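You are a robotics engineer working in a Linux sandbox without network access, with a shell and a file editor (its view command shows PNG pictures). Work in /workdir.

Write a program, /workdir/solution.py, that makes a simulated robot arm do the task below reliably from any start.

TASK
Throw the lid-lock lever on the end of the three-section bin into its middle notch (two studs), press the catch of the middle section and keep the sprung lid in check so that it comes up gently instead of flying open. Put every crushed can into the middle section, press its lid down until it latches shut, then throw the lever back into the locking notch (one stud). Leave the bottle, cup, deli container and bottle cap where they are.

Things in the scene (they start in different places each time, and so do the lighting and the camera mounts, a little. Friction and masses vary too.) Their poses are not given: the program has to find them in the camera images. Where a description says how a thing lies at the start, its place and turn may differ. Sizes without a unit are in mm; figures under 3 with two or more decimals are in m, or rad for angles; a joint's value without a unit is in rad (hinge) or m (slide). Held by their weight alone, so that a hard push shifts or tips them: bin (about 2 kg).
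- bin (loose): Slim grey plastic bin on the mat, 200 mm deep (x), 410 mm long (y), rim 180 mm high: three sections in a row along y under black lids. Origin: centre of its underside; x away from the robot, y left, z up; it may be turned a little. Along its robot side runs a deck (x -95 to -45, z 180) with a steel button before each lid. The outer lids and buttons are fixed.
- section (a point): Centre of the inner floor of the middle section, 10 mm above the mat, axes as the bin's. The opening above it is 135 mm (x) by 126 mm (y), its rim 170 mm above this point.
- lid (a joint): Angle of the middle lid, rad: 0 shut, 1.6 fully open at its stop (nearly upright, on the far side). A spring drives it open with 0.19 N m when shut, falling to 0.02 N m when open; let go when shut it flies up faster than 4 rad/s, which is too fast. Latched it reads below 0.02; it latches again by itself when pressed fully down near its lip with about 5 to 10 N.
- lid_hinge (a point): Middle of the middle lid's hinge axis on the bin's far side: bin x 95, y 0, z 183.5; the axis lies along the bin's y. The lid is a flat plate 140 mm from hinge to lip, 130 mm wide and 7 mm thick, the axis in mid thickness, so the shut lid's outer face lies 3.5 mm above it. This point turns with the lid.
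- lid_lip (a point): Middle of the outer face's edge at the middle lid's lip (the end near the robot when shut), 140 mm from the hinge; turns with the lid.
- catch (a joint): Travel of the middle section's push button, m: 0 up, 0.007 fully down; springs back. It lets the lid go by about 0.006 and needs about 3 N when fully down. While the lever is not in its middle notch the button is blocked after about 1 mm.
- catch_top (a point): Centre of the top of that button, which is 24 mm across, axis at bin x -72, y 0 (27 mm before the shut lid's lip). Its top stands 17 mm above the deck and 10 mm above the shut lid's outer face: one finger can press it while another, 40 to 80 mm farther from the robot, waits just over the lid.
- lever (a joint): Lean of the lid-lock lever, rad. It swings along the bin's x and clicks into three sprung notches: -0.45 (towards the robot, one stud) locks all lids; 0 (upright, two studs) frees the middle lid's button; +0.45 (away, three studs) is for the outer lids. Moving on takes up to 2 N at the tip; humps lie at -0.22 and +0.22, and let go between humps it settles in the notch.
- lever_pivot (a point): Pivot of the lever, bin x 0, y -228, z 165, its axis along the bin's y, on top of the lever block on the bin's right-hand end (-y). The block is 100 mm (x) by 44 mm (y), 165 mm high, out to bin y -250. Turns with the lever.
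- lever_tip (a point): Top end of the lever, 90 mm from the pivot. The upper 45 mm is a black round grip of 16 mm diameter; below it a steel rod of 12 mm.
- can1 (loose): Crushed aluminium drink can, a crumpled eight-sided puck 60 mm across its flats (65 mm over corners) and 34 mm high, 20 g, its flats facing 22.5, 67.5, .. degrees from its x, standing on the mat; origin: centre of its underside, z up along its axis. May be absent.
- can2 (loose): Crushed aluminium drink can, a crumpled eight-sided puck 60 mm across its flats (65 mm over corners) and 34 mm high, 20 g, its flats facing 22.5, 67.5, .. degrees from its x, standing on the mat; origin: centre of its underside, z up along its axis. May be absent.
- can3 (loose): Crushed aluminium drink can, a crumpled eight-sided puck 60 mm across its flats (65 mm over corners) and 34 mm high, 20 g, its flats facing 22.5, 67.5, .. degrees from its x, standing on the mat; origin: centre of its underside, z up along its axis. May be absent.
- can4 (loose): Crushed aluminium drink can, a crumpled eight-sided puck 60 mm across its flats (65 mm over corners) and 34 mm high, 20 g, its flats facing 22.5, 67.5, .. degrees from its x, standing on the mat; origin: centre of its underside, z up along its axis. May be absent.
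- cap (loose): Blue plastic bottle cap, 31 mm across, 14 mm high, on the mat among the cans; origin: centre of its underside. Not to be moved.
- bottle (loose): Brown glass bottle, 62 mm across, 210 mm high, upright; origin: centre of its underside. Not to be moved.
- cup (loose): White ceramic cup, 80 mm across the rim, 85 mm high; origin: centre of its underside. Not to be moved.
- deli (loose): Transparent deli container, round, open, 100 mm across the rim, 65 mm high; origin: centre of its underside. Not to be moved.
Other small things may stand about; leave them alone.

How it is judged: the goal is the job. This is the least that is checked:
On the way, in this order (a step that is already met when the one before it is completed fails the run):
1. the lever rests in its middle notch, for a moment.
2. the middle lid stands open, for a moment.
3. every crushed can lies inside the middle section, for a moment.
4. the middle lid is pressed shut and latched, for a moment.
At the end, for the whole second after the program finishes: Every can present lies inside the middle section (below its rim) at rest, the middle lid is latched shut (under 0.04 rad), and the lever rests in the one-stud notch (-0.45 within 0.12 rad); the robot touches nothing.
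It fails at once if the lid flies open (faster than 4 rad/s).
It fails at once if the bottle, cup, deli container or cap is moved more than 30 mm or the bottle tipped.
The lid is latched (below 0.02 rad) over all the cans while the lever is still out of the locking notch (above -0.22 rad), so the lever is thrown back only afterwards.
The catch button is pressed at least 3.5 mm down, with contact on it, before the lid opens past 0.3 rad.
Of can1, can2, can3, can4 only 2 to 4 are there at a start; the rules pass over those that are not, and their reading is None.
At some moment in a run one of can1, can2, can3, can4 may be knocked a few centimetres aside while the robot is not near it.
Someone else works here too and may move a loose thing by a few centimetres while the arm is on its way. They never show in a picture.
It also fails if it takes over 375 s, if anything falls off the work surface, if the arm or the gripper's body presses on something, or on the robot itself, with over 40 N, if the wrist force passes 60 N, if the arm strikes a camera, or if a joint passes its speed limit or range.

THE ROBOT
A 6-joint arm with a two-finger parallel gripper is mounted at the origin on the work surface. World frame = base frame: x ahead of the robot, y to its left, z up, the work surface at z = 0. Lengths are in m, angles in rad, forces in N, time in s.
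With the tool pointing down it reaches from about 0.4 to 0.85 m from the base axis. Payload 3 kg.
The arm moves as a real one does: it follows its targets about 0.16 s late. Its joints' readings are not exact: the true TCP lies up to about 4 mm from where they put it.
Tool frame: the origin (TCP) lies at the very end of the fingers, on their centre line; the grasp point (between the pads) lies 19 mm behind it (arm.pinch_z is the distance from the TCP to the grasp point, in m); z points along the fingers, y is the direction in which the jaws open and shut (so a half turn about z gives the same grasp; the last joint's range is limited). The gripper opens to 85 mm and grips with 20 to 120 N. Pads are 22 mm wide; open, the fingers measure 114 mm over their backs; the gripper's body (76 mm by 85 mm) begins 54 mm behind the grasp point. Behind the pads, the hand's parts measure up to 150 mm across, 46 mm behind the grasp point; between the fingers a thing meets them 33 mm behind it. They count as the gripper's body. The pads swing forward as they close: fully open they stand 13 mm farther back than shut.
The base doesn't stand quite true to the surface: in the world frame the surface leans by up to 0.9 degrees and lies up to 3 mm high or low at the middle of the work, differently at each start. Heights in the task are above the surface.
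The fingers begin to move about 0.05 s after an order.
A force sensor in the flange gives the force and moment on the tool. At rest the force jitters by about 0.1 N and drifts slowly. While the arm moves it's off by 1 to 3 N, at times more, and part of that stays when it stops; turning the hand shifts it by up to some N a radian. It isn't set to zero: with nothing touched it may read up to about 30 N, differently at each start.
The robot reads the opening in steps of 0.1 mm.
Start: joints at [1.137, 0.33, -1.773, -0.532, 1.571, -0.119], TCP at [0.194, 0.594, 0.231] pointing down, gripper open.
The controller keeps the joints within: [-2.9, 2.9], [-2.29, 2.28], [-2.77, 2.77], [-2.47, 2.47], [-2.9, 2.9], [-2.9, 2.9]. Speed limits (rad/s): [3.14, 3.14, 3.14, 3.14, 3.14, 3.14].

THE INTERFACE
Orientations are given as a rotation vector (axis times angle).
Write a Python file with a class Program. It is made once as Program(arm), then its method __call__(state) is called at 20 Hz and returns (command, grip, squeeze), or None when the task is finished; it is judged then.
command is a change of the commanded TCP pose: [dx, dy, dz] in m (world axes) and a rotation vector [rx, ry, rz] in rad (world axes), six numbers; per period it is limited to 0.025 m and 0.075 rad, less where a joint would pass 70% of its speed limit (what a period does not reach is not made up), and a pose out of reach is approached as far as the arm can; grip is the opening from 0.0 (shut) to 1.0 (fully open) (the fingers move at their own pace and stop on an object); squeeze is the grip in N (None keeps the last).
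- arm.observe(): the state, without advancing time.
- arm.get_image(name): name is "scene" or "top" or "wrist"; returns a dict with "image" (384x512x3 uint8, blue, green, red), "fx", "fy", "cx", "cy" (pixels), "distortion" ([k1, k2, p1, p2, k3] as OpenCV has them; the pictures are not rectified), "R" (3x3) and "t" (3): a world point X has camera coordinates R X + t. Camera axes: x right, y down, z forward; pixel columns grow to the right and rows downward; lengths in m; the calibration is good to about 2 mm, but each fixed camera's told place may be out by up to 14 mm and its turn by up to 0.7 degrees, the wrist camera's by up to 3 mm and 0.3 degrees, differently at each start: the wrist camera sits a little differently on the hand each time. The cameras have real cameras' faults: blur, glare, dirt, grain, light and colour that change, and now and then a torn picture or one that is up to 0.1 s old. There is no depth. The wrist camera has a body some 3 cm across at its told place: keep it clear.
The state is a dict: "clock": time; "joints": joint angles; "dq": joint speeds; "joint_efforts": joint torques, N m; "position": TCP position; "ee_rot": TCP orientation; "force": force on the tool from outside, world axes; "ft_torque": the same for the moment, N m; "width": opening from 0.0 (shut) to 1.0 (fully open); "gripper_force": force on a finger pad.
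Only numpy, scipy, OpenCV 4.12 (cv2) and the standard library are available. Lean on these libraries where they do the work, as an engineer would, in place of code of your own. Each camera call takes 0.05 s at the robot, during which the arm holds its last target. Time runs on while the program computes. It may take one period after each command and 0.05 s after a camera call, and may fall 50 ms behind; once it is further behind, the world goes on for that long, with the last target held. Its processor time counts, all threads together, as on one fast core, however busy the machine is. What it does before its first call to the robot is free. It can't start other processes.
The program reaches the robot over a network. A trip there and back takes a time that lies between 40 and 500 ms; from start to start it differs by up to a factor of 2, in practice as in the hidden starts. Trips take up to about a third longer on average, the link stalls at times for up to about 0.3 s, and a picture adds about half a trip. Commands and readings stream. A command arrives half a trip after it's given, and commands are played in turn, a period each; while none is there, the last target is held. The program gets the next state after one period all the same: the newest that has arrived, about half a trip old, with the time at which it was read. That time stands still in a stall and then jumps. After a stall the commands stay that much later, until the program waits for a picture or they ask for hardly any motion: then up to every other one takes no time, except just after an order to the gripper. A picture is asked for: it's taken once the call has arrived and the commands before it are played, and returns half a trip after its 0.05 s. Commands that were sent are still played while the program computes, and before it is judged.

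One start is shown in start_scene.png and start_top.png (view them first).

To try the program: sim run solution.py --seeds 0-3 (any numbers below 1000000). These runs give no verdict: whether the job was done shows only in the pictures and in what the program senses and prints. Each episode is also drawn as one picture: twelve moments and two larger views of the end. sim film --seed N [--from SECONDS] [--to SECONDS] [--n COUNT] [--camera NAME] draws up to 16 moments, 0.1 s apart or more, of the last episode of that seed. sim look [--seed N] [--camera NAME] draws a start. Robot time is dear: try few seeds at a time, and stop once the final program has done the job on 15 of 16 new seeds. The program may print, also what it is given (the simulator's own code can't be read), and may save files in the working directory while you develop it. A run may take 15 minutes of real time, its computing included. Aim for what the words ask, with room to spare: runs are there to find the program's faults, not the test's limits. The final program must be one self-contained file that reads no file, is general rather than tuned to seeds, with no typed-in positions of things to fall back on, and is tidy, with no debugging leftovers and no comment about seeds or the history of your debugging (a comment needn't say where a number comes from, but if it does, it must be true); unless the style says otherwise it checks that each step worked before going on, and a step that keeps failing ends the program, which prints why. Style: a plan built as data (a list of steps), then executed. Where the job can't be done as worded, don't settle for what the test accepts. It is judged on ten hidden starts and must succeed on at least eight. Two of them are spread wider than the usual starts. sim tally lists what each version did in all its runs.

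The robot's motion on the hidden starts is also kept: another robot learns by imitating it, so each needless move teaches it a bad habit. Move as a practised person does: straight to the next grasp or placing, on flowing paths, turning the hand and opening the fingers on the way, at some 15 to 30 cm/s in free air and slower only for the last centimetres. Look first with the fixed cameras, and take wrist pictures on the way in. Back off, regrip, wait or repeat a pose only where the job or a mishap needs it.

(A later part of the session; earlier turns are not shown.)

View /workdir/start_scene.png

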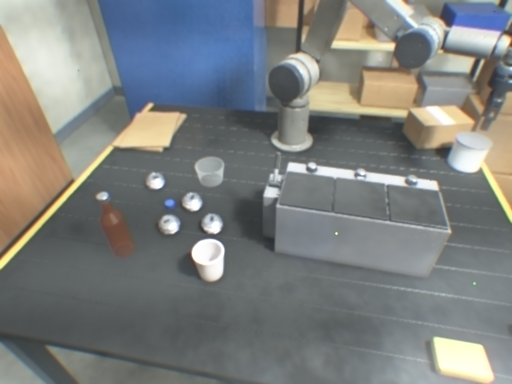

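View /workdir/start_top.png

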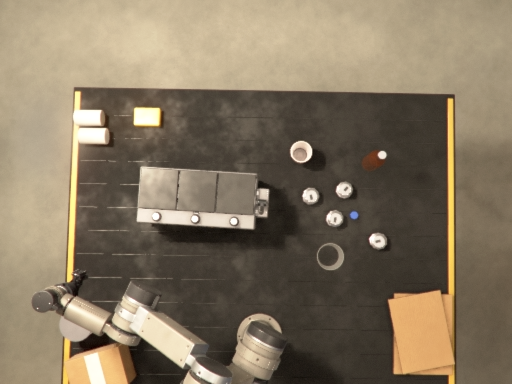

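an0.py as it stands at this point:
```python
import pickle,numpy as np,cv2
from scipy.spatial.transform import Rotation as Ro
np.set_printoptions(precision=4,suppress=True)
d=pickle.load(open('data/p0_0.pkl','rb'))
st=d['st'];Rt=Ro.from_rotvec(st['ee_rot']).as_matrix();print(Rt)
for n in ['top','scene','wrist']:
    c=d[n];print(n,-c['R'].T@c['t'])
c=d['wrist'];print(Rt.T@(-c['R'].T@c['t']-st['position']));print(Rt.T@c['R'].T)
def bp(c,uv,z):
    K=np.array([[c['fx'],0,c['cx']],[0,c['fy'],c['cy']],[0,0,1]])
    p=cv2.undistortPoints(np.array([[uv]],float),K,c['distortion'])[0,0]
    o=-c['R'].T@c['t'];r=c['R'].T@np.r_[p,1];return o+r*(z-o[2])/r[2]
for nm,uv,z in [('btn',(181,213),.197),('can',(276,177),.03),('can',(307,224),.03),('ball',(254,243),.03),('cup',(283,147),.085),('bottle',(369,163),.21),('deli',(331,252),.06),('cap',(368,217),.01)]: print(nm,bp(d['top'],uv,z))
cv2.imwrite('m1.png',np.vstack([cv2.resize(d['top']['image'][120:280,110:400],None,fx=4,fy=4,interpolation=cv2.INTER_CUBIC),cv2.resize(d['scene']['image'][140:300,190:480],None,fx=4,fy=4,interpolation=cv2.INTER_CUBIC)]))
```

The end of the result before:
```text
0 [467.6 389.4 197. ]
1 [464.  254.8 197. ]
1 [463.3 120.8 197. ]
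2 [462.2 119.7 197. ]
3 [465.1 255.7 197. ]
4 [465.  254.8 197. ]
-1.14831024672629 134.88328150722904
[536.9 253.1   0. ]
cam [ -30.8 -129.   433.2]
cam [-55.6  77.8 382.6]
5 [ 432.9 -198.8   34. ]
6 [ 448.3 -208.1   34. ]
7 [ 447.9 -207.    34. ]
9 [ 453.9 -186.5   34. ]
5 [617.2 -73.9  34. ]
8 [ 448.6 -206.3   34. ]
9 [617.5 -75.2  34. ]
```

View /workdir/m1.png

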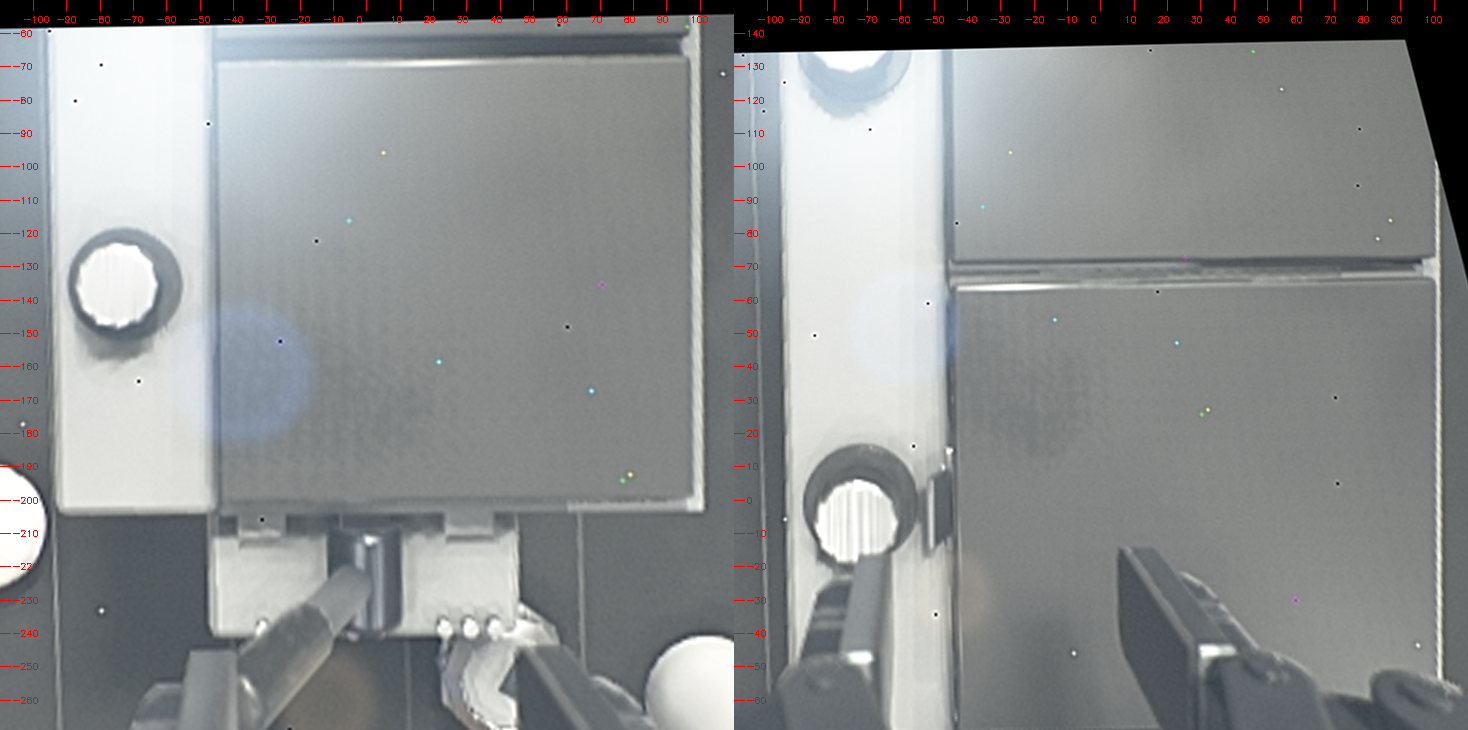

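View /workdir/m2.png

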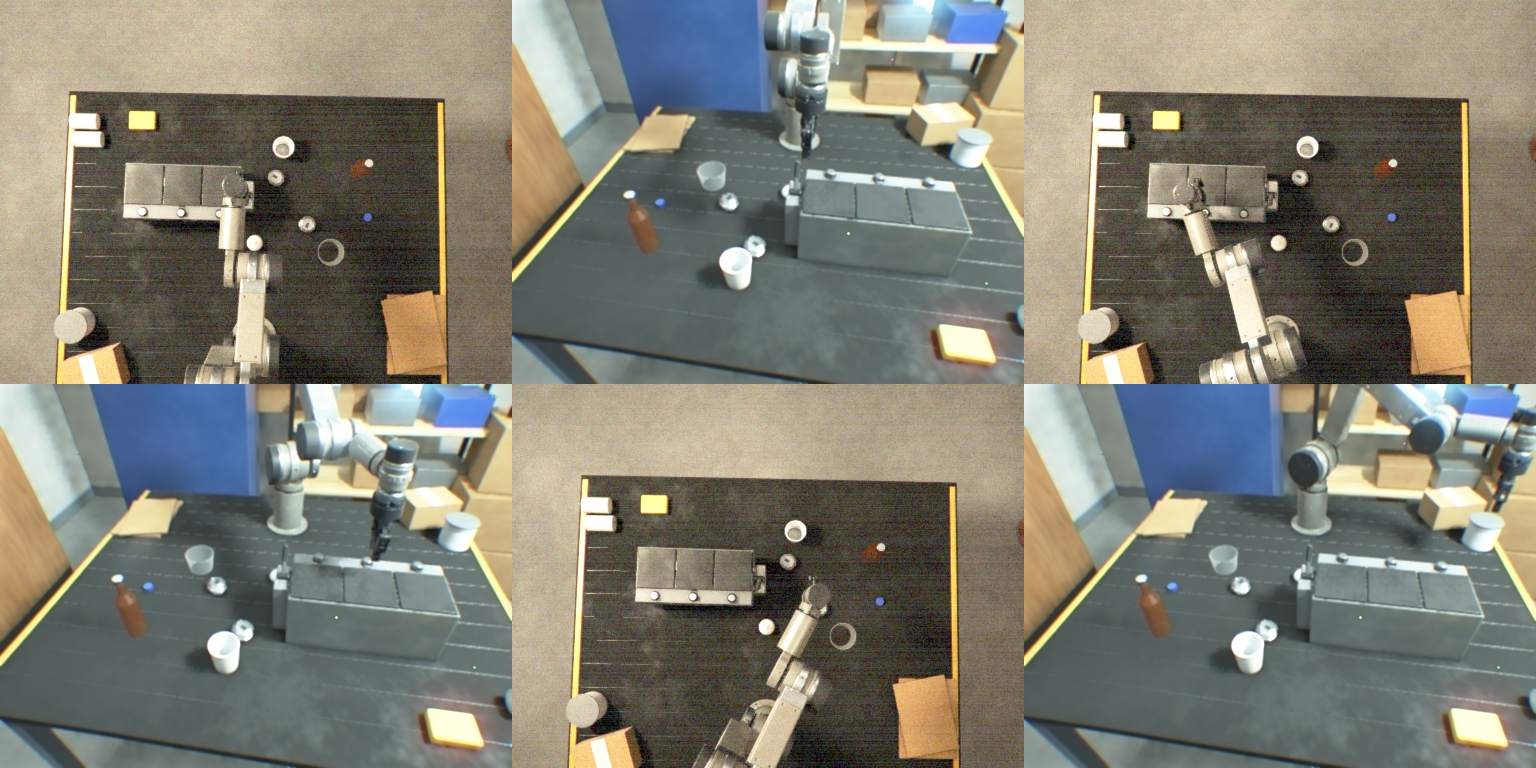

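```bash
cd /workdir; cat > part1.py <<'E'
"""Unlock a three-section bin, open its middle lid gently, put the crushed cans in, shut it and lock it.

The job is a list of steps (Program.make_plan) that Program.execute works through. Each step checks its
own result; one that fails is tried again, and one that keeps failing ends the program.
Lengths are in m, angles in rad, forces in N. A hand pose is [x, y, z, yaw, pitch]: yaw is the heading of
the tool's x axis (the wrist camera's side), and pitch leans the hand's body towards that side.
"""
from dataclasses import dataclass, field

import cv2
import numpy as np
from scipy.ndimage import gaussian_filter1d, map_coordinates
from scipy.optimize import least_squares
from scipy.spatial.transform import Rotation

cv2.setNumThreads(1)

# The bin, in its own frame.
RIM_Z = 0.180
LID_Z = 0.187
HINGE = np.array([0.095, 0.0, 0.1835])
LID_LENGTH, LID_HALF_WIDTH, LID_HALF_THICKNESS, LID_STOP = 0.140, 0.065, 0.0035, 1.6
BUTTON = np.array([-0.072, 0.0, 0.197])
BUTTON_TRAVEL = 0.007
SECTION_PITCH = 0.135
PIVOT = np.array([0.0, -0.228, 0.165])
LEVER_LENGTH, LEVER_RADIUS = 0.090, 0.008
LOCKED, FREE = -0.45, 0.0

# Radius and height of the things on the mat.
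SIZES = {"can": (0.033, 0.034), "cup": (0.040, 0.085), "deli": (0.050, 0.065),
         "bottle": (0.031, 0.210), "cap": (0.016, 0.014), "other": (0.033, 0.065)}
CAN_HEIGHT = SIZES["can"][1]

# The hand.
MAX_GAP = 0.085
TIP_THICKNESS = 0.008
CAMERA_IN_TOOL = np.array([0.073, -0.017, -0.142])
PERIOD = 0.05


class StepFailed(Exception):
    """A step did not do what it should."""


def turn(angle):
    """Rotation matrix about z."""
    c, s = np.cos(angle), np.sin(angle)
    return np.array([[c, -s, 0.0], [s, c, 0.0], [0.0, 0.0, 1.0]])


def hand_rotation(yaw, pitch=0.0):
    c, s = np.cos(pitch), np.sin(pitch)
    return turn(yaw) @ np.array([[c, 0.0, -s], [0.0, -1.0, 0.0], [-s, 0.0, -c]])


def tip_setback(gap):
    """How far the fingertips stand behind the TCP at this opening."""
    return 0.013 * (gap / MAX_GAP) ** 2.5


@dataclass
class Frame:
    """An upright frame in the world."""
    origin: np.ndarray = field(default_factory=lambda: np.zeros(3))
    yaw: float = 0.0

    def to_world(self, points):
        return np.asarray(points) @ turn(self.yaw).T + self.origin

    def to_local(self, points):
        return (np.asarray(points) - self.origin) @ turn(self.yaw)


@dataclass(eq=False)
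class Thing:
    """Something that stands on the mat; tab says how clearly it shows a can's dark tab hole."""
    kind: str
    xy: np.ndarray
    tab: float = 0.0


# ---------------------------------------------------------------- pictures

class Picture:
    """A camera picture with its calibration; for the wrist camera, with the hand masked out."""

    def __init__(self, shot, hand=None):
        self.colour = cv2.medianBlur(shot["image"], 3) if hand is not None else shot["image"]
        self.grey = cv2.cvtColor(self.colour, cv2.COLOR_BGR2GRAY).astype(np.float32)
        self.R, self.t = np.asarray(shot["R"]), np.asarray(shot["t"])
        self.focal = np.array([shot["fx"], shot["fy"]])
        self.centre = np.array([shot["cx"], shot["cy"]])
        self.distortion = np.asarray(shot["distortion"])
        self.clear = np.ones(self.grey.shape, np.uint8)
        self.clear[[0, 1, -2, -1], :] = self.clear[:, [0, 1, -2, -1]] = 0
        for corners in hand or []:
            cv2.fillConvexPoly(self.clear, cv2.convexHull(self.project(corners).astype(np.int32)), 0)

    @property
    def eye(self):
        return -self.R.T @ self.t

    def correct(self, seen, true):
        """Move the calibration so that the frame seen in this picture falls on its true pose."""
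        spin = turn(seen.yaw - true.yaw)
        self.t = self.t + self.R @ (seen.origin - spin @ true.origin)
        self.R = self.R @ spin

    def project(self, points):
        """Pixels of world points (cv2.projectPoints is too slow for whole grids)."""
        local = np.asarray(points) @ self.R.T + self.t
        depth = np.maximum(local[..., 2], 1e-3)
        x, y = np.clip(local[..., 0] / depth, -1.2, 1.2), np.clip(local[..., 1] / depth, -1.0, 1.0)
        k1, k2, p1, p2, k3 = self.distortion
        r2 = x * x + y * y
        gain = 1 + r2 * (k1 + r2 * (k2 + r2 * k3))
        u = x * gain + 2 * p1 * x * y + p2 * (r2 + 2 * x * x)
        v = y * gain + 2 * p2 * x * y + p1 * (r2 + 2 * y * y)
        return np.stack([u, v], -1) * self.focal + self.centre

    def sample(self, points):
        """Brightness at world points, and whether each is in clear view."""
        pixels = np.moveaxis(self.project(points), -1, 0)[::-1]
        return (map_coordinates(self.grey, pixels, order=1, mode="nearest"),
                map_coordinates(self.clear, pixels, order=0) > 0)

    def at_height(self, point, z):
        """Where the line of sight through a point crosses height z."""
        ray = point - self.eye
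        return self.eye + ray * (z - self.eye[2]) / ray[2]


class PlanView:
    """A picture resampled on a level grid; rows run along the frame's x, columns along its y."""

    def __init__(self, picture, frame, low, high, z, step):
        x, y = np.meshgrid(np.arange(low[0], high[0], step), np.arange(low[1], high[1], step), indexing="ij")
        self.step = step
        self.points = frame.to_world(np.stack([x, y, np.full_like(x, z)], -1))
        self.pixels = picture.project(self.points).astype(np.float32)
        self.grey = self.resample(picture.grey)
        self.clear = cv2.remap(picture.clear, self.pixels, None, cv2.INTER_NEAREST) > 0

    def resample(self, image):
        return cv2.remap(image, self.pixels, None, cv2.INTER_LINEAR, borderMode=cv2.BORDER_REPLICATE)

    def edges(self, blur):
        """Brightness gradient scaled to at most unit length, so that glare and shade hardly matter."""
        slope = gradient(self.grey, blur / self.step)
        size = np.linalg.norm(slope, axis=2)
        floor = 3 * np.median(size[self.clear]) + 1e-3 if self.clear.any() else 1.0
        return slope * (self.clear / np.hypot(size, floor))[..., None].astype(np.float32)


def gradient(image, sigma):
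    smooth = cv2.GaussianBlur(image, (0, 0), sigma)
    return np.dstack([cv2.Sobel(smooth, cv2.CV_32F, 0, 1), cv2.Sobel(smooth, cv2.CV_32F, 1, 0)])


def correlate(image, kernel):
    """Correlation with a centred kernel, summed over the channels."""
    result = cv2.filter2D(image[..., 0], -1, kernel[..., 0], borderType=cv2.BORDER_CONSTANT)
    return result + cv2.filter2D(image[..., 1], -1, kernel[..., 1], borderType=cv2.BORDER_CONSTANT)


def peak(score):
    return np.unravel_index(np.argmax(score), score.shape)


# ---------------------------------------------------------------- finding the bin

def bin_outline():
    """Points on the bin's light-to-dark edges seen from above, and the direction towards the light side."""
    points, normals = [], []

    def line(start, end, z, normal):
        count = int(np.hypot(*np.subtract(end, start)) / 0.005)
        for xy in np.linspace(start, end, count):
            points.append([*xy, z])
            normals.append([*normal, 0.0])

    def ring(y, radius, z, sign):
        for angle in np.linspace(0, 2 * np.pi, 24, endpoint=False):
            outward = np.array([np.cos(angle), np.sin(angle), 0.0])
            points.append(np.array([BUTTON[0], y, z]) + radius * outward)
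            normals.append(sign * outward)

    line((-0.094, -0.198), (-0.094, 0.198), RIM_Z, (1, 0))
    for side in (-1, 1):
        line((-0.046, side * 0.072), (-0.046, side * 0.198), RIM_Z + 0.002, (-1, 0))
        line((0.100, side * 0.072), (0.100, side * 0.198), RIM_Z, (-1, 0))
        line((-0.090, side * 0.204), (-0.050, side * 0.204), RIM_Z, (0, -side))
        line((side * 0.049, -0.246), (side * 0.049, -0.212), PIVOT[2], (-side, 0))
        line((side * 0.020, -0.249), (side * 0.046, -0.249), PIVOT[2], (0, 1))
    for y in (-SECTION_PITCH, 0.0, SECTION_PITCH):
        ring(y, 0.017, RIM_Z + 0.002, 1)
        ring(y, 0.012, BUTTON[2], -1)
    return np.array(points), np.array(normals)


OUTLINE, OUTLINE_NORMALS = bin_outline()


def search_bin(picture, guess, reach, swing, step):
    """Best match of the bin's outline within `reach` and `swing` of a guess."""
    half = np.array([0.11, 0.26]) + swing * np.array([0.26, 0.11])
    view = PlanView(picture, guess, -half - reach, half + reach, RIM_Z, step)
    edges = view.edges(blur=step)
    size = (2 * half / step).astype(int)
    level = OUTLINE[:, 2] < BUTTON[2]
    best, found = -np.inf, guess
    for yaw in np.arange(-swing, swing + 1e-6, 0.035):
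        cells = np.round(((OUTLINE[level] @ turn(yaw).T)[:, :2] + half) / step).astype(int)
        template = np.zeros((*size, 2), np.float32)
        np.add.at(template, tuple(cells.T), (OUTLINE_NORMALS[level] @ turn(yaw).T)[:, :2])
        score = cv2.matchTemplate(edges, template, cv2.TM_CCORR)
        if score.max() > best:
            shift = np.array(peak(score)) * step - reach
            best, found = score.max(), Frame(guess.to_world([*shift, 0.0]), guess.yaw + yaw)
    return found


def fit_bin(picture, frame, fit_height):
    """Refine the bin's pose on its edges. Returns the pose and the share of the visible outline that fits."""
    pixel = np.linalg.norm(picture.eye - frame.to_world([0, 0, RIM_Z])) / picture.focal[0]
    start_z = frame.origin[2]
    for span in (max(0.007, 2.5 * pixel), max(0.004, 2 * pixel), max(0.003, 1.5 * pixel)):
        points, normals = frame.to_world(OUTLINE), OUTLINE_NORMALS @ turn(frame.yaw).T
        offsets = np.linspace(-span, span, 25)
        grey, clear = picture.sample(points[:, None] + offsets[:, None] * normals[:, None])
        slope = gaussian_filter1d(grey, 0.7 * pixel / (offsets[1] - offsets[0]), axis=1, order=1, mode="nearest")
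        where, strength, clear = slope.argmax(1), slope.max(1), clear.all(1)
        if clear.sum() < 40:
            return frame, 0.0
        good = clear & (where > 0) & (where < 24) & (strength > 0.15 * np.median(strength[clear]))
        if good.sum() < 20:
            return frame, 0.0
        found = points[good] + offsets[where[good], None] * normals[good]
        # Each edge point fixes the plane through the camera and the edge's tangent.
        planes = np.cross(found - picture.eye, np.cross(normals[good], [0, 0, 1]))
        planes /= np.linalg.norm(planes, axis=1, keepdims=True)

        def misfit(p):
            across = np.sum((Frame(p[:3], p[3]).to_world(OUTLINE[good]) - found) * planes, axis=1)
            return np.append(across, (p[2] - start_z) * (0.05 if fit_height else 30.0))

        tolerance = max(0.0006, 0.4 * pixel)
        fit = least_squares(misfit, [*frame.origin, frame.yaw], loss="soft_l1", f_scale=tolerance, x_scale=0.01)
        frame = Frame(fit.x[:3], fit.x[3])
    return frame, np.sum(np.abs(fit.fun[:-1]) < 2 * tolerance) / clear.sum()


# ---------------------------------------------------------------- finding the things on the mat

def disc_score(view, edges, radius):
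    """For each cell, how well the edges around it form a light disc of this radius (1 at best)."""
    cells = np.arange(-int(radius / view.step) - 3, int(radius / view.step) + 4) * view.step
    offset = np.dstack(np.meshgrid(cells, cells, indexing="ij"))
    distance = np.linalg.norm(offset, axis=2) + 1e-9
    ring = np.exp(-0.5 * ((distance - radius) / view.step) ** 2)
    return correlate(edges, (-offset * (ring / distance / ring.sum())[..., None]).astype(np.float32))


def spot_score(image, radius):
    """How much a patch of this radius (in cells) stands out from its surroundings."""
    return cv2.GaussianBlur(image, (0, 0), 0.6 * radius) - cv2.GaussianBlur(image, (0, 0), 1.8 * radius)


def tab_depth(view, cell):
    """How dark the middle of a disc is against its face, as a share of the disc's contrast with the mat."""
    distance = np.linalg.norm(view.points[..., :2] - view.points[cell][:2], axis=2)
    grey = cv2.GaussianBlur(view.grey, (0, 0), 0.002 / view.step)
    face = np.percentile(grey[(distance > 0.012) & (distance < 0.021)], 60)
    mat = np.median(grey[(distance > 0.040) & (distance < 0.050)])
    return (face - grey[distance < 0.010].min()) / max(face - mat, 10.0)


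def survey(picture, bin_frame):
    """The things on the mat within the arm's reach, from the top camera."""
    view = PlanView(picture, Frame(), (0.18, -0.70), (0.94, 0.70), CAN_HEIGHT, 0.0025)
    edges = view.edges(blur=0.003)
    distance = np.linalg.norm(view.points[..., :2], axis=2)
    on_bin = bin_frame.to_local(picture.eye + (view.points - picture.eye)
                                * (picture.eye[2] - RIM_Z) / (picture.eye[2] - CAN_HEIGHT))
    free = (distance > 0.28) & (distance < 0.92) & view.clear
    free &= (np.abs(on_bin[..., 0]) > 0.10) | (np.abs(on_bin[..., 1]) > 0.205)
    free &= (np.abs(on_bin[..., 0]) > 0.05) | (np.abs(on_bin[..., 1] + 0.22) > 0.03)
    things = []

    def take(kind, cell, z, radius):
        things.append(Thing(kind, picture.at_height(view.points[cell], z)[:2]))
        free[np.linalg.norm(view.points[..., :2] - view.points[cell][:2], axis=2) < radius] = False

    blue, green, red = cv2.split(view.resample(picture.colour).astype(np.float32))
    take("bottle", peak(spot_score(red - 1.5 * green + 0.5 * blue, 0.03 / view.step) * free), 0.08, 0.04)
    take("cap", peak(spot_score(blue - red, 0.015 / view.step) * free), SIZES["cap"][1], 0.03)
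    take("cup", peak(disc_score(view, edges, 0.042) * free), SIZES["cup"][1], 0.06)
    rim = disc_score(view, edges, 0.055) - 0.5 * disc_score(view, edges, 0.046)
    take("deli", peak(rim * free), SIZES["deli"][1], 0.06)
    discs = np.maximum(disc_score(view, edges, 0.028), disc_score(view, edges, 0.032))
    while (discs * free).max() > 0.45:
        cell = peak(discs * free)
        take("other", cell, 0.025, 0.05)
        things[-1].tab = tab_depth(view, cell)
        things[-1].s = discs[cell]
    return things
E
cat > t1.py <<'E'
import pickle,time,sys
from part1 import *
d=pickle.load(open('data/p0_0.pkl','rb'))['top']
ims=[]
for s in range(48):
    sh=dict(d);sh['image']=cv2.imread(f'looks/top_{s}.png');t=time.time();p=Picture(sh)
    f=search_bin(p,Frame(np.array([.6,.1,0.])),np.array([.25,.45]),.49,.005);t1=time.time()
    f,q=fit_bin(p,f,False);t2=time.time()
    th=survey(p,f);t3=time.time()
    print(s,f.origin.round(3),round(np.degrees(f.yaw),1),round(q,2),'t %.2f %.2f %.2f'%(t1-t,t2-t1,t3-t2),[(round(float(x.s),2),round(float(x.tab),2)) for x in th if x.kind=='other'])
    im=sh['image'].copy()
    for u in p.project(f.to_world(OUTLINE)): im[int(round(u[1])),int(round(u[0]))]=(0,0,255)
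    for x in th:
        r,h=SIZES[x.kind];u=p.project(np.r_[x.xy,h if x.kind!='other' else .03]).round().astype(int)
        cv2.circle(im,tuple(map(int,u)),int(r*270)+3,dict(cup=(255,255,0),deli=(255,0,255),bottle=(0,128,255),cap=(255,0,0),other=(0,255,0) if x.tab>.15 else (0,0,255))[x.kind])
    im=im[90:320,80:450].copy();cv2.putText(im,str(s),(300,220),0,.6,(0,255,0),2);ims.append(im)
for k in range(2): cv2.imwrite(f'm{k+1}.png',np.vstack([np.hstack(ims[24*k+r*4:24*k+r*4+4]) for r in range(6)]))
E
python3 t1.py
```

View /workdir/m1.png

View /workdir/m2.png

```text
0 [0.603 0.211 0.   ] 5.1 0.75 t 0.75 0.03 0.95 [(0.99, 0.16), (0.98, 0.56), (0.98, 0.64), (0.98, 0.47), (0.97, 0.55), (0.63, 0.65), (0.52, 0.05), (0.52, 0.03), (0.5, 0.97), (0.48, 0.48), (0.46, 0.34), (0.45, 0.13)]
1 [0.434 0.297 0.   ] 9.8 0.92 t 0.54 0.02 0.73 [(0.99, 0.37), (0.99, 0.45), (0.98, 0.4), (0.98, 0.28), (0.7, 0.03), (0.51, 0.0), (0.5, 0.24), (0.49, -0.01), (0.49, 0.45), (0.48, 0.35), (0.46, 0.07)]
2 [0.549 0.263 0.   ] -0.9 0.88 t 0.45 0.02 0.44 [(0.98, 0.12), (0.96, 0.62), (0.94, 0.67)]
3 [0.582 0.244 0.   ] -4.6 0.95 t 0.42 0.01 0.49 [(0.99, 0.05), (0.99, 0.65), (0.98, 0.67), (0.98, 0.61), (0.49, 0.22), (0.49, 0.02), (0.47, 0.43)]
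4 [ 0.552  0.183 -0.   ] -7.6 0.83 t 0.41 0.01 0.53 [(0.99, 0.43), (0.99, 0.46), (0.98, 0.46), (0.97, 0.49), (0.56, 0.06), (0.48, 0.06), (0.47, 1.57)]
5 [0.599 0.198 0.   ] -2.2 0.83 t 0.48 0.02 0.61 [(0.99, 0.03), (0.99, 0.58), (0.98, 0.66), (0.63, 0.25), (0.6, 0.08), (0.57, 0.97), (0.5, 0.8), (0.48, 0.17), (0.47, 0.0), (0.46, 0.59), (0.46, 1.04)]
6 [0.474 0.238 0.   ] 6.5 0.87 t 0.41 0.02 0.46 [(0.96, 0.43), (0.95, 0.44), (0.94, 0.39), (0.94, 0.55), (0.46, 0.46)]
7 [0.501 0.095 0.   ] -8.9 0.83 t 0.41 0.01 0.50 [(0.99, 0.5), (0.98, 0.6), (0.69, 0.18), (0.55, 0.21), (0.53, 0.19), (0.52, 0.39), (0.49, 0.06), (0.48, 0.83), (0.46, 1.28), (0.45, 0.17)]
8 [0.557 0.165 0.   ] -3.4 0.82 t 0.40 0.01 0.44 [(0.99, 0.16), (0.99, 0.53), (0.99, 0.57), (0.98, 0.59), (0.54, 0.1)]
9 [0.45  0.248 0.   ] 8.8 0.82 t 0.40 0.01 0.43 [(0.93, 0.51), (0.92, 0.42), (0.9, 0.32)]
10 [0.597 0.3   0.   ] -6.8 0.87 t 0.41 0.01 0.54 [(0.99, 0.19), (0.98, 0.36), (0.98, 0.44), (0.97, 0.44), (0.97, 0.52), (0.67, -0.08), (0.59, 0.03), (0.53, 0.05), (0.52, 0.12), (0.51, 0.19), (0.45, 0.02)]
11 [ 0.528  0.078 -0.   ] -3.1 0.91 t 0.39 0.01 0.48 [(0.98, 0.61), (0.97, 0.5), (0.56, -0.06), (0.56, 0.0), (0.53, 0.24), (0.47, 0.25)]
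12 [0.54  0.315 0.   ] -5.1 0.82 t 0.42 0.02 0.66 [(0.99, 0.3), (0.99, 0.05), (0.98, 0.42), (0.57, -0.05), (0.55, 0.03), (0.51, 0.01), (0.47, 0.24), (0.45, 0.63)]
13 [0.491 0.277 0.   ] 2.9 0.89 t 0.44 0.02 0.49 [(0.96, 0.5), (0.96, 0.68)]
14 [0.572 0.123 0.   ] 7.9 0.79 t 0.39 0.01 0.46 [(0.99, 0.31), (0.99, 0.57), (0.78, 0.1), (0.55, 0.89), (0.52, 0.34), (0.51, 1.1), (0.5, 0.15)]
15 [0.517 0.18  0.   ] -7.9 0.91 t 0.40 0.01 0.51 [(0.99, 0.24), (0.99, 0.5), (0.75, 0.1), (0.62, 0.31), (0.5, 0.08), (0.46, 0.37), (0.46, 0.44)]
16 [0.418 0.241 0.   ] 10.3 0.92 t 0.41 0.01 0.45 [(0.97, 0.37), (0.96, 0.16), (0.55, 0.0), (0.49, 0.0)]
17 [0.556 0.204 0.   ] -2.5 0.84 t 0.42 0.02 0.55 [(0.97, 0.63), (0.97, 0.61), (0.97, 0.61), (0.62, 0.24), (0.6, 0.03), (0.55, 0.8), (0.54, 0.16), (0.49, 0.11), (0.46, 0.17), (0.45, 0.4)]
18 [0.53  0.238 0.   ] 2.6 0.89 t 0.40 0.01 0.49 [(0.97, 0.18), (0.96, 0.2), (0.55, -0.06), (0.45, 0.42)]
19 [0.538 0.231 0.   ] -6.2 0.93 t 0.43 0.02 0.73 [(0.98, 0.24), (0.98, 0.5), (0.97, 0.51), (0.73, 0.05), (0.66, 0.4), (0.64, 0.69), (0.61, 0.8), (0.58, 0.51), (0.57, 0.18), (0.54, 0.81), (0.54, 0.03), (0.51, 0.49), (0.48, 0.33), (0.47, 0.03), (0.46, 1.6)]
20 [0.477 0.227 0.   ] 2.8 0.88 t 0.44 0.02 0.54 [(0.99, 0.46), (0.99, 0.59), (0.97, 0.54), (0.97, 0.57), (0.66, 0.33), (0.49, 0.78), (0.48, 0.03)]
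21 [0.496 0.243 0.   ] -6.6 0.77 t 0.60 0.03 0.73 [(0.99, 0.28), (0.98, 0.56), (0.72, 0.06), (0.64, 0.07), (0.51, 0.33), (0.51, 0.12), (0.48, 0.43), (0.47, 1.21)]
22 [0.622 0.121 0.   ] 8.4 0.74 t 0.57 0.02 0.53 [(0.99, 0.16), (0.98, 0.61), (0.98, 0.55), (0.97, 0.62), (0.61, 0.07), (0.51, 1.03), (0.5, 0.62), (0.46, 0.22)]
23 [0.527 0.351 0.   ] -7.1 0.92 t 0.42 0.02 0.57 [(0.99, 0.1), (0.99, 0.39), (0.99, 0.55), (0.99, 0.55), (0.73, -0.09), (0.53, -0.01), (0.52, 0.15), (0.5, 1.87), (0.5, 0.67), (0.49, 0.83), (0.48, 0.26), (0.47, 0.48), (0.46, 1.08)]
24 [0.51  0.112 0.   ] -5.1 0.86 t 0.47 0.02 0.79 [(0.99, 0.58), (0.98, 0.71), (0.98, 0.64), (0.98, 0.71), (0.64, 0.01), (0.59, 0.17), (0.55, 0.56), (0.53, 0.91), (0.51, 0.21), (0.5, 0.43), (0.48, 0.67), (0.47, -0.09), (0.46, 0.39), (0.46, 0.24)]
25 [0.494 0.335 0.   ] 3.6 0.92 t 0.59 0.02 0.67 [(0.99, 0.09), (0.98, 0.46), (0.97, 0.71), (0.97, 0.72), (0.52, -0.07), (0.45, 1.92)]
26 [0.602 0.206 0.   ] 3.3 0.91 t 0.60 0.01 0.45 [(1.0, 0.07), (0.99, 0.43), (0.99, 0.53), (0.63, -0.01), (0.6, 0.03), (0.59, 0.09), (0.47, 0.61)]
27 [0.578 0.115 0.   ] -3.4 0.95 t 0.51 0.02 0.64 [(0.99, 0.09), (0.99, 0.58), (0.99, 0.45), (0.99, 0.62), (0.57, 0.03), (0.57, -0.03), (0.56, 0.31), (0.53, -0.05), (0.51, 0.43), (0.49, 0.39), (0.46, 1.68)]
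28 [0.552 0.197 0.   ] -7.8 0.93 t 0.41 0.01 0.53 [(0.99, 0.6), (0.99, 0.56), (0.99, 0.63), (0.69, 0.0), (0.68, 0.15), (0.59, 0.05), (0.49, 0.8), (0.45, 0.16), (0.45, 0.1)]
29 [0.501 0.237 0.   ] -3.3 0.81 t 0.50 0.02 0.73 [(0.99, 0.47), (0.99, 0.55), (0.99, 0.52), (0.57, -0.03), (0.57, 0.25), (0.55, 0.01), (0.54, 0.31), (0.51, -0.1), (0.47, 0.2), (0.47, 0.67), (0.47, 1.05), (0.46, 0.17), (0.45, 0.5)]
30 [0.556 0.218 0.   ] 3.9 0.78 t 0.48 0.01 0.52 [(0.99, 0.09), (0.99, 0.39), (0.99, 0.45), (0.99, 0.52), (0.64, 0.05), (0.61, 0.35), (0.6, 0.0), (0.57, 0.04), (0.54, 0.35), (0.49, 0.36), (0.47, 0.61)]
31 [0.545 0.153 0.   ] -1.0 0.92 t 0.39 0.01 0.42 [(0.97, 0.12), (0.96, 0.59), (0.95, 0.52)]
32 [0.525 0.358 0.   ] 9.4 0.82 t 0.40 0.02 0.48 [(1.0, 0.35), (0.98, 0.63), (0.98, 0.56), (0.98, 0.65), (0.61, 0.1), (0.53, 0.61)]
33 [0.535 0.139 0.   ] -4.8 0.76 t 0.41 0.02 0.45 [(0.98, 0.6), (0.97, 0.32), (0.57, 0.6), (0.56, 0.5), (0.55, 0.13), (0.51, 0.91)]
34 [0.522 0.278 0.   ] 8.0 0.91 t 0.47 0.02 0.48 [(0.99, 0.27), (0.99, 0.5), (0.98, 0.64), (0.98, 0.64), (0.77, 0.21), (0.55, 0.05), (0.47, 0.32)]
35 [0.563 0.14  0.   ] -4.3 0.7 t 0.46 0.01 0.53 [(0.99, 0.09), (0.99, 0.52), (0.98, 0.59), (0.97, 0.53), (0.52, 0.0), (0.48, 0.38)]
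36 [0.563 0.166 0.   ] -1.4 0.77 t 0.49 0.02 0.65 [(0.99, 0.21), (0.99, 0.37), (0.98, 0.65), (0.98, 0.58), (0.63, 0.05), (0.61, 0.04), (0.56, 0.36), (0.56, 0.28), (0.55, 0.02), (0.52, 1.36), (0.5, 2.06), (0.47, 0.83), (0.46, 0.0)]
37 [0.529 0.155 0.   ] 5.4 0.77 t 0.45 0.02 0.63 [(0.97, 0.51), (0.97, 0.56), (0.97, 0.59), (0.97, 0.68), (0.7, 0.2), (0.64, 0.19), (0.57, 1.0), (0.57, 0.99), (0.53, 0.0), (0.48, 0.35), (0.46, 0.45)]
38 [0.485 0.189 0.   ] 2.1 0.87 t 0.47 0.01 0.56 [(0.99, 0.48), (0.99, 0.53), (0.99, 0.65), (0.55, 0.11), (0.54, 1.09), (0.5, 0.4), (0.49, 0.07), (0.48, 0.36), (0.46, 0.88)]
39 [0.518 0.337 0.   ] 3.0 0.91 t 0.46 0.02 0.64 [(0.99, 0.06), (0.99, 0.33), (0.99, 0.02), (0.69, 0.9), (0.68, 0.14), (0.59, 0.03), (0.57, 0.08), (0.52, 0.08), (0.52, 0.13), (0.5, 0.49), (0.49, 0.68), (0.47, 2.11)]
40 [0.47  0.253 0.   ] 6.5 0.92 t 0.41 0.02 0.52 [(0.98, 0.57), (0.98, 0.45), (0.97, 0.5), (0.97, 0.45), (0.6, 0.0), (0.53, 0.36), (0.52, 0.53), (0.51, 0.67), (0.46, 0.8)]
41 [0.542 0.36  0.   ] 6.5 0.74 t 0.40 0.02 0.64 [(0.99, 0.12), (0.99, 0.53), (0.98, 0.54), (0.68, 0.06), (0.6, -0.01), (0.6, 0.06), (0.54, 0.22), (0.52, 0.8), (0.51, 1.2), (0.51, 0.41), (0.5, 0.23)]
42 [0.509 0.294 0.   ] 7.5 0.7 t 0.59 0.02 0.76 [(0.99, 0.5), (0.98, 0.57), (0.69, 0.11), (0.61, 0.06), (0.55, 0.29), (0.52, 0.16), (0.48, 0.88), (0.45, 0.34)]
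43 [0.459 0.287 0.   ] 5.8 0.77 t 0.53 0.02 0.90 [(0.98, 0.36), (0.98, 0.46), (0.97, 0.6), (0.81, 0.07), (0.6, 0.05), (0.58, 0.43), (0.54, 0.73), (0.53, 0.32), (0.48, 0.41), (0.47, -0.01), (0.45, 0.86)]
44 [0.49  0.194 0.   ] 10.6 0.89 t 0.61 0.03 0.64 [(0.99, 0.69), (0.99, 0.66), (0.98, 0.76), (0.98, 0.77), (0.64, 0.79), (0.54, 0.01), (0.53, 0.54), (0.5, 1.01), (0.49, 0.95), (0.48, 0.65), (0.47, 0.93), (0.45, 0.41)]
45 [0.474 0.298 0.   ] 6.3 0.83 t 0.55 0.02 0.50 [(0.99, 0.05), (0.98, 0.3), (0.98, 0.24), (0.6, -0.02), (0.56, 0.09)]
46 [0.604 0.113 0.   ] 3.5 0.91 t 0.46 0.02 0.57 [(0.99, 0.17), (0.98, 0.52), (0.97, 0.51), (0.49, 0.61), (0.46, 2.21)]
47 [0.608 0.218 0.   ] -5.8 0.78 t 0.46 0.02 0.58 [(0.99, 0.17), (0.99, 0.7), (0.99, 0.7), (0.98, 0.68), (0.98, 0.68), (0.63, 0.17), (0.55, 0.24), (0.48, 0.72), (0.47, 0.19)]
```

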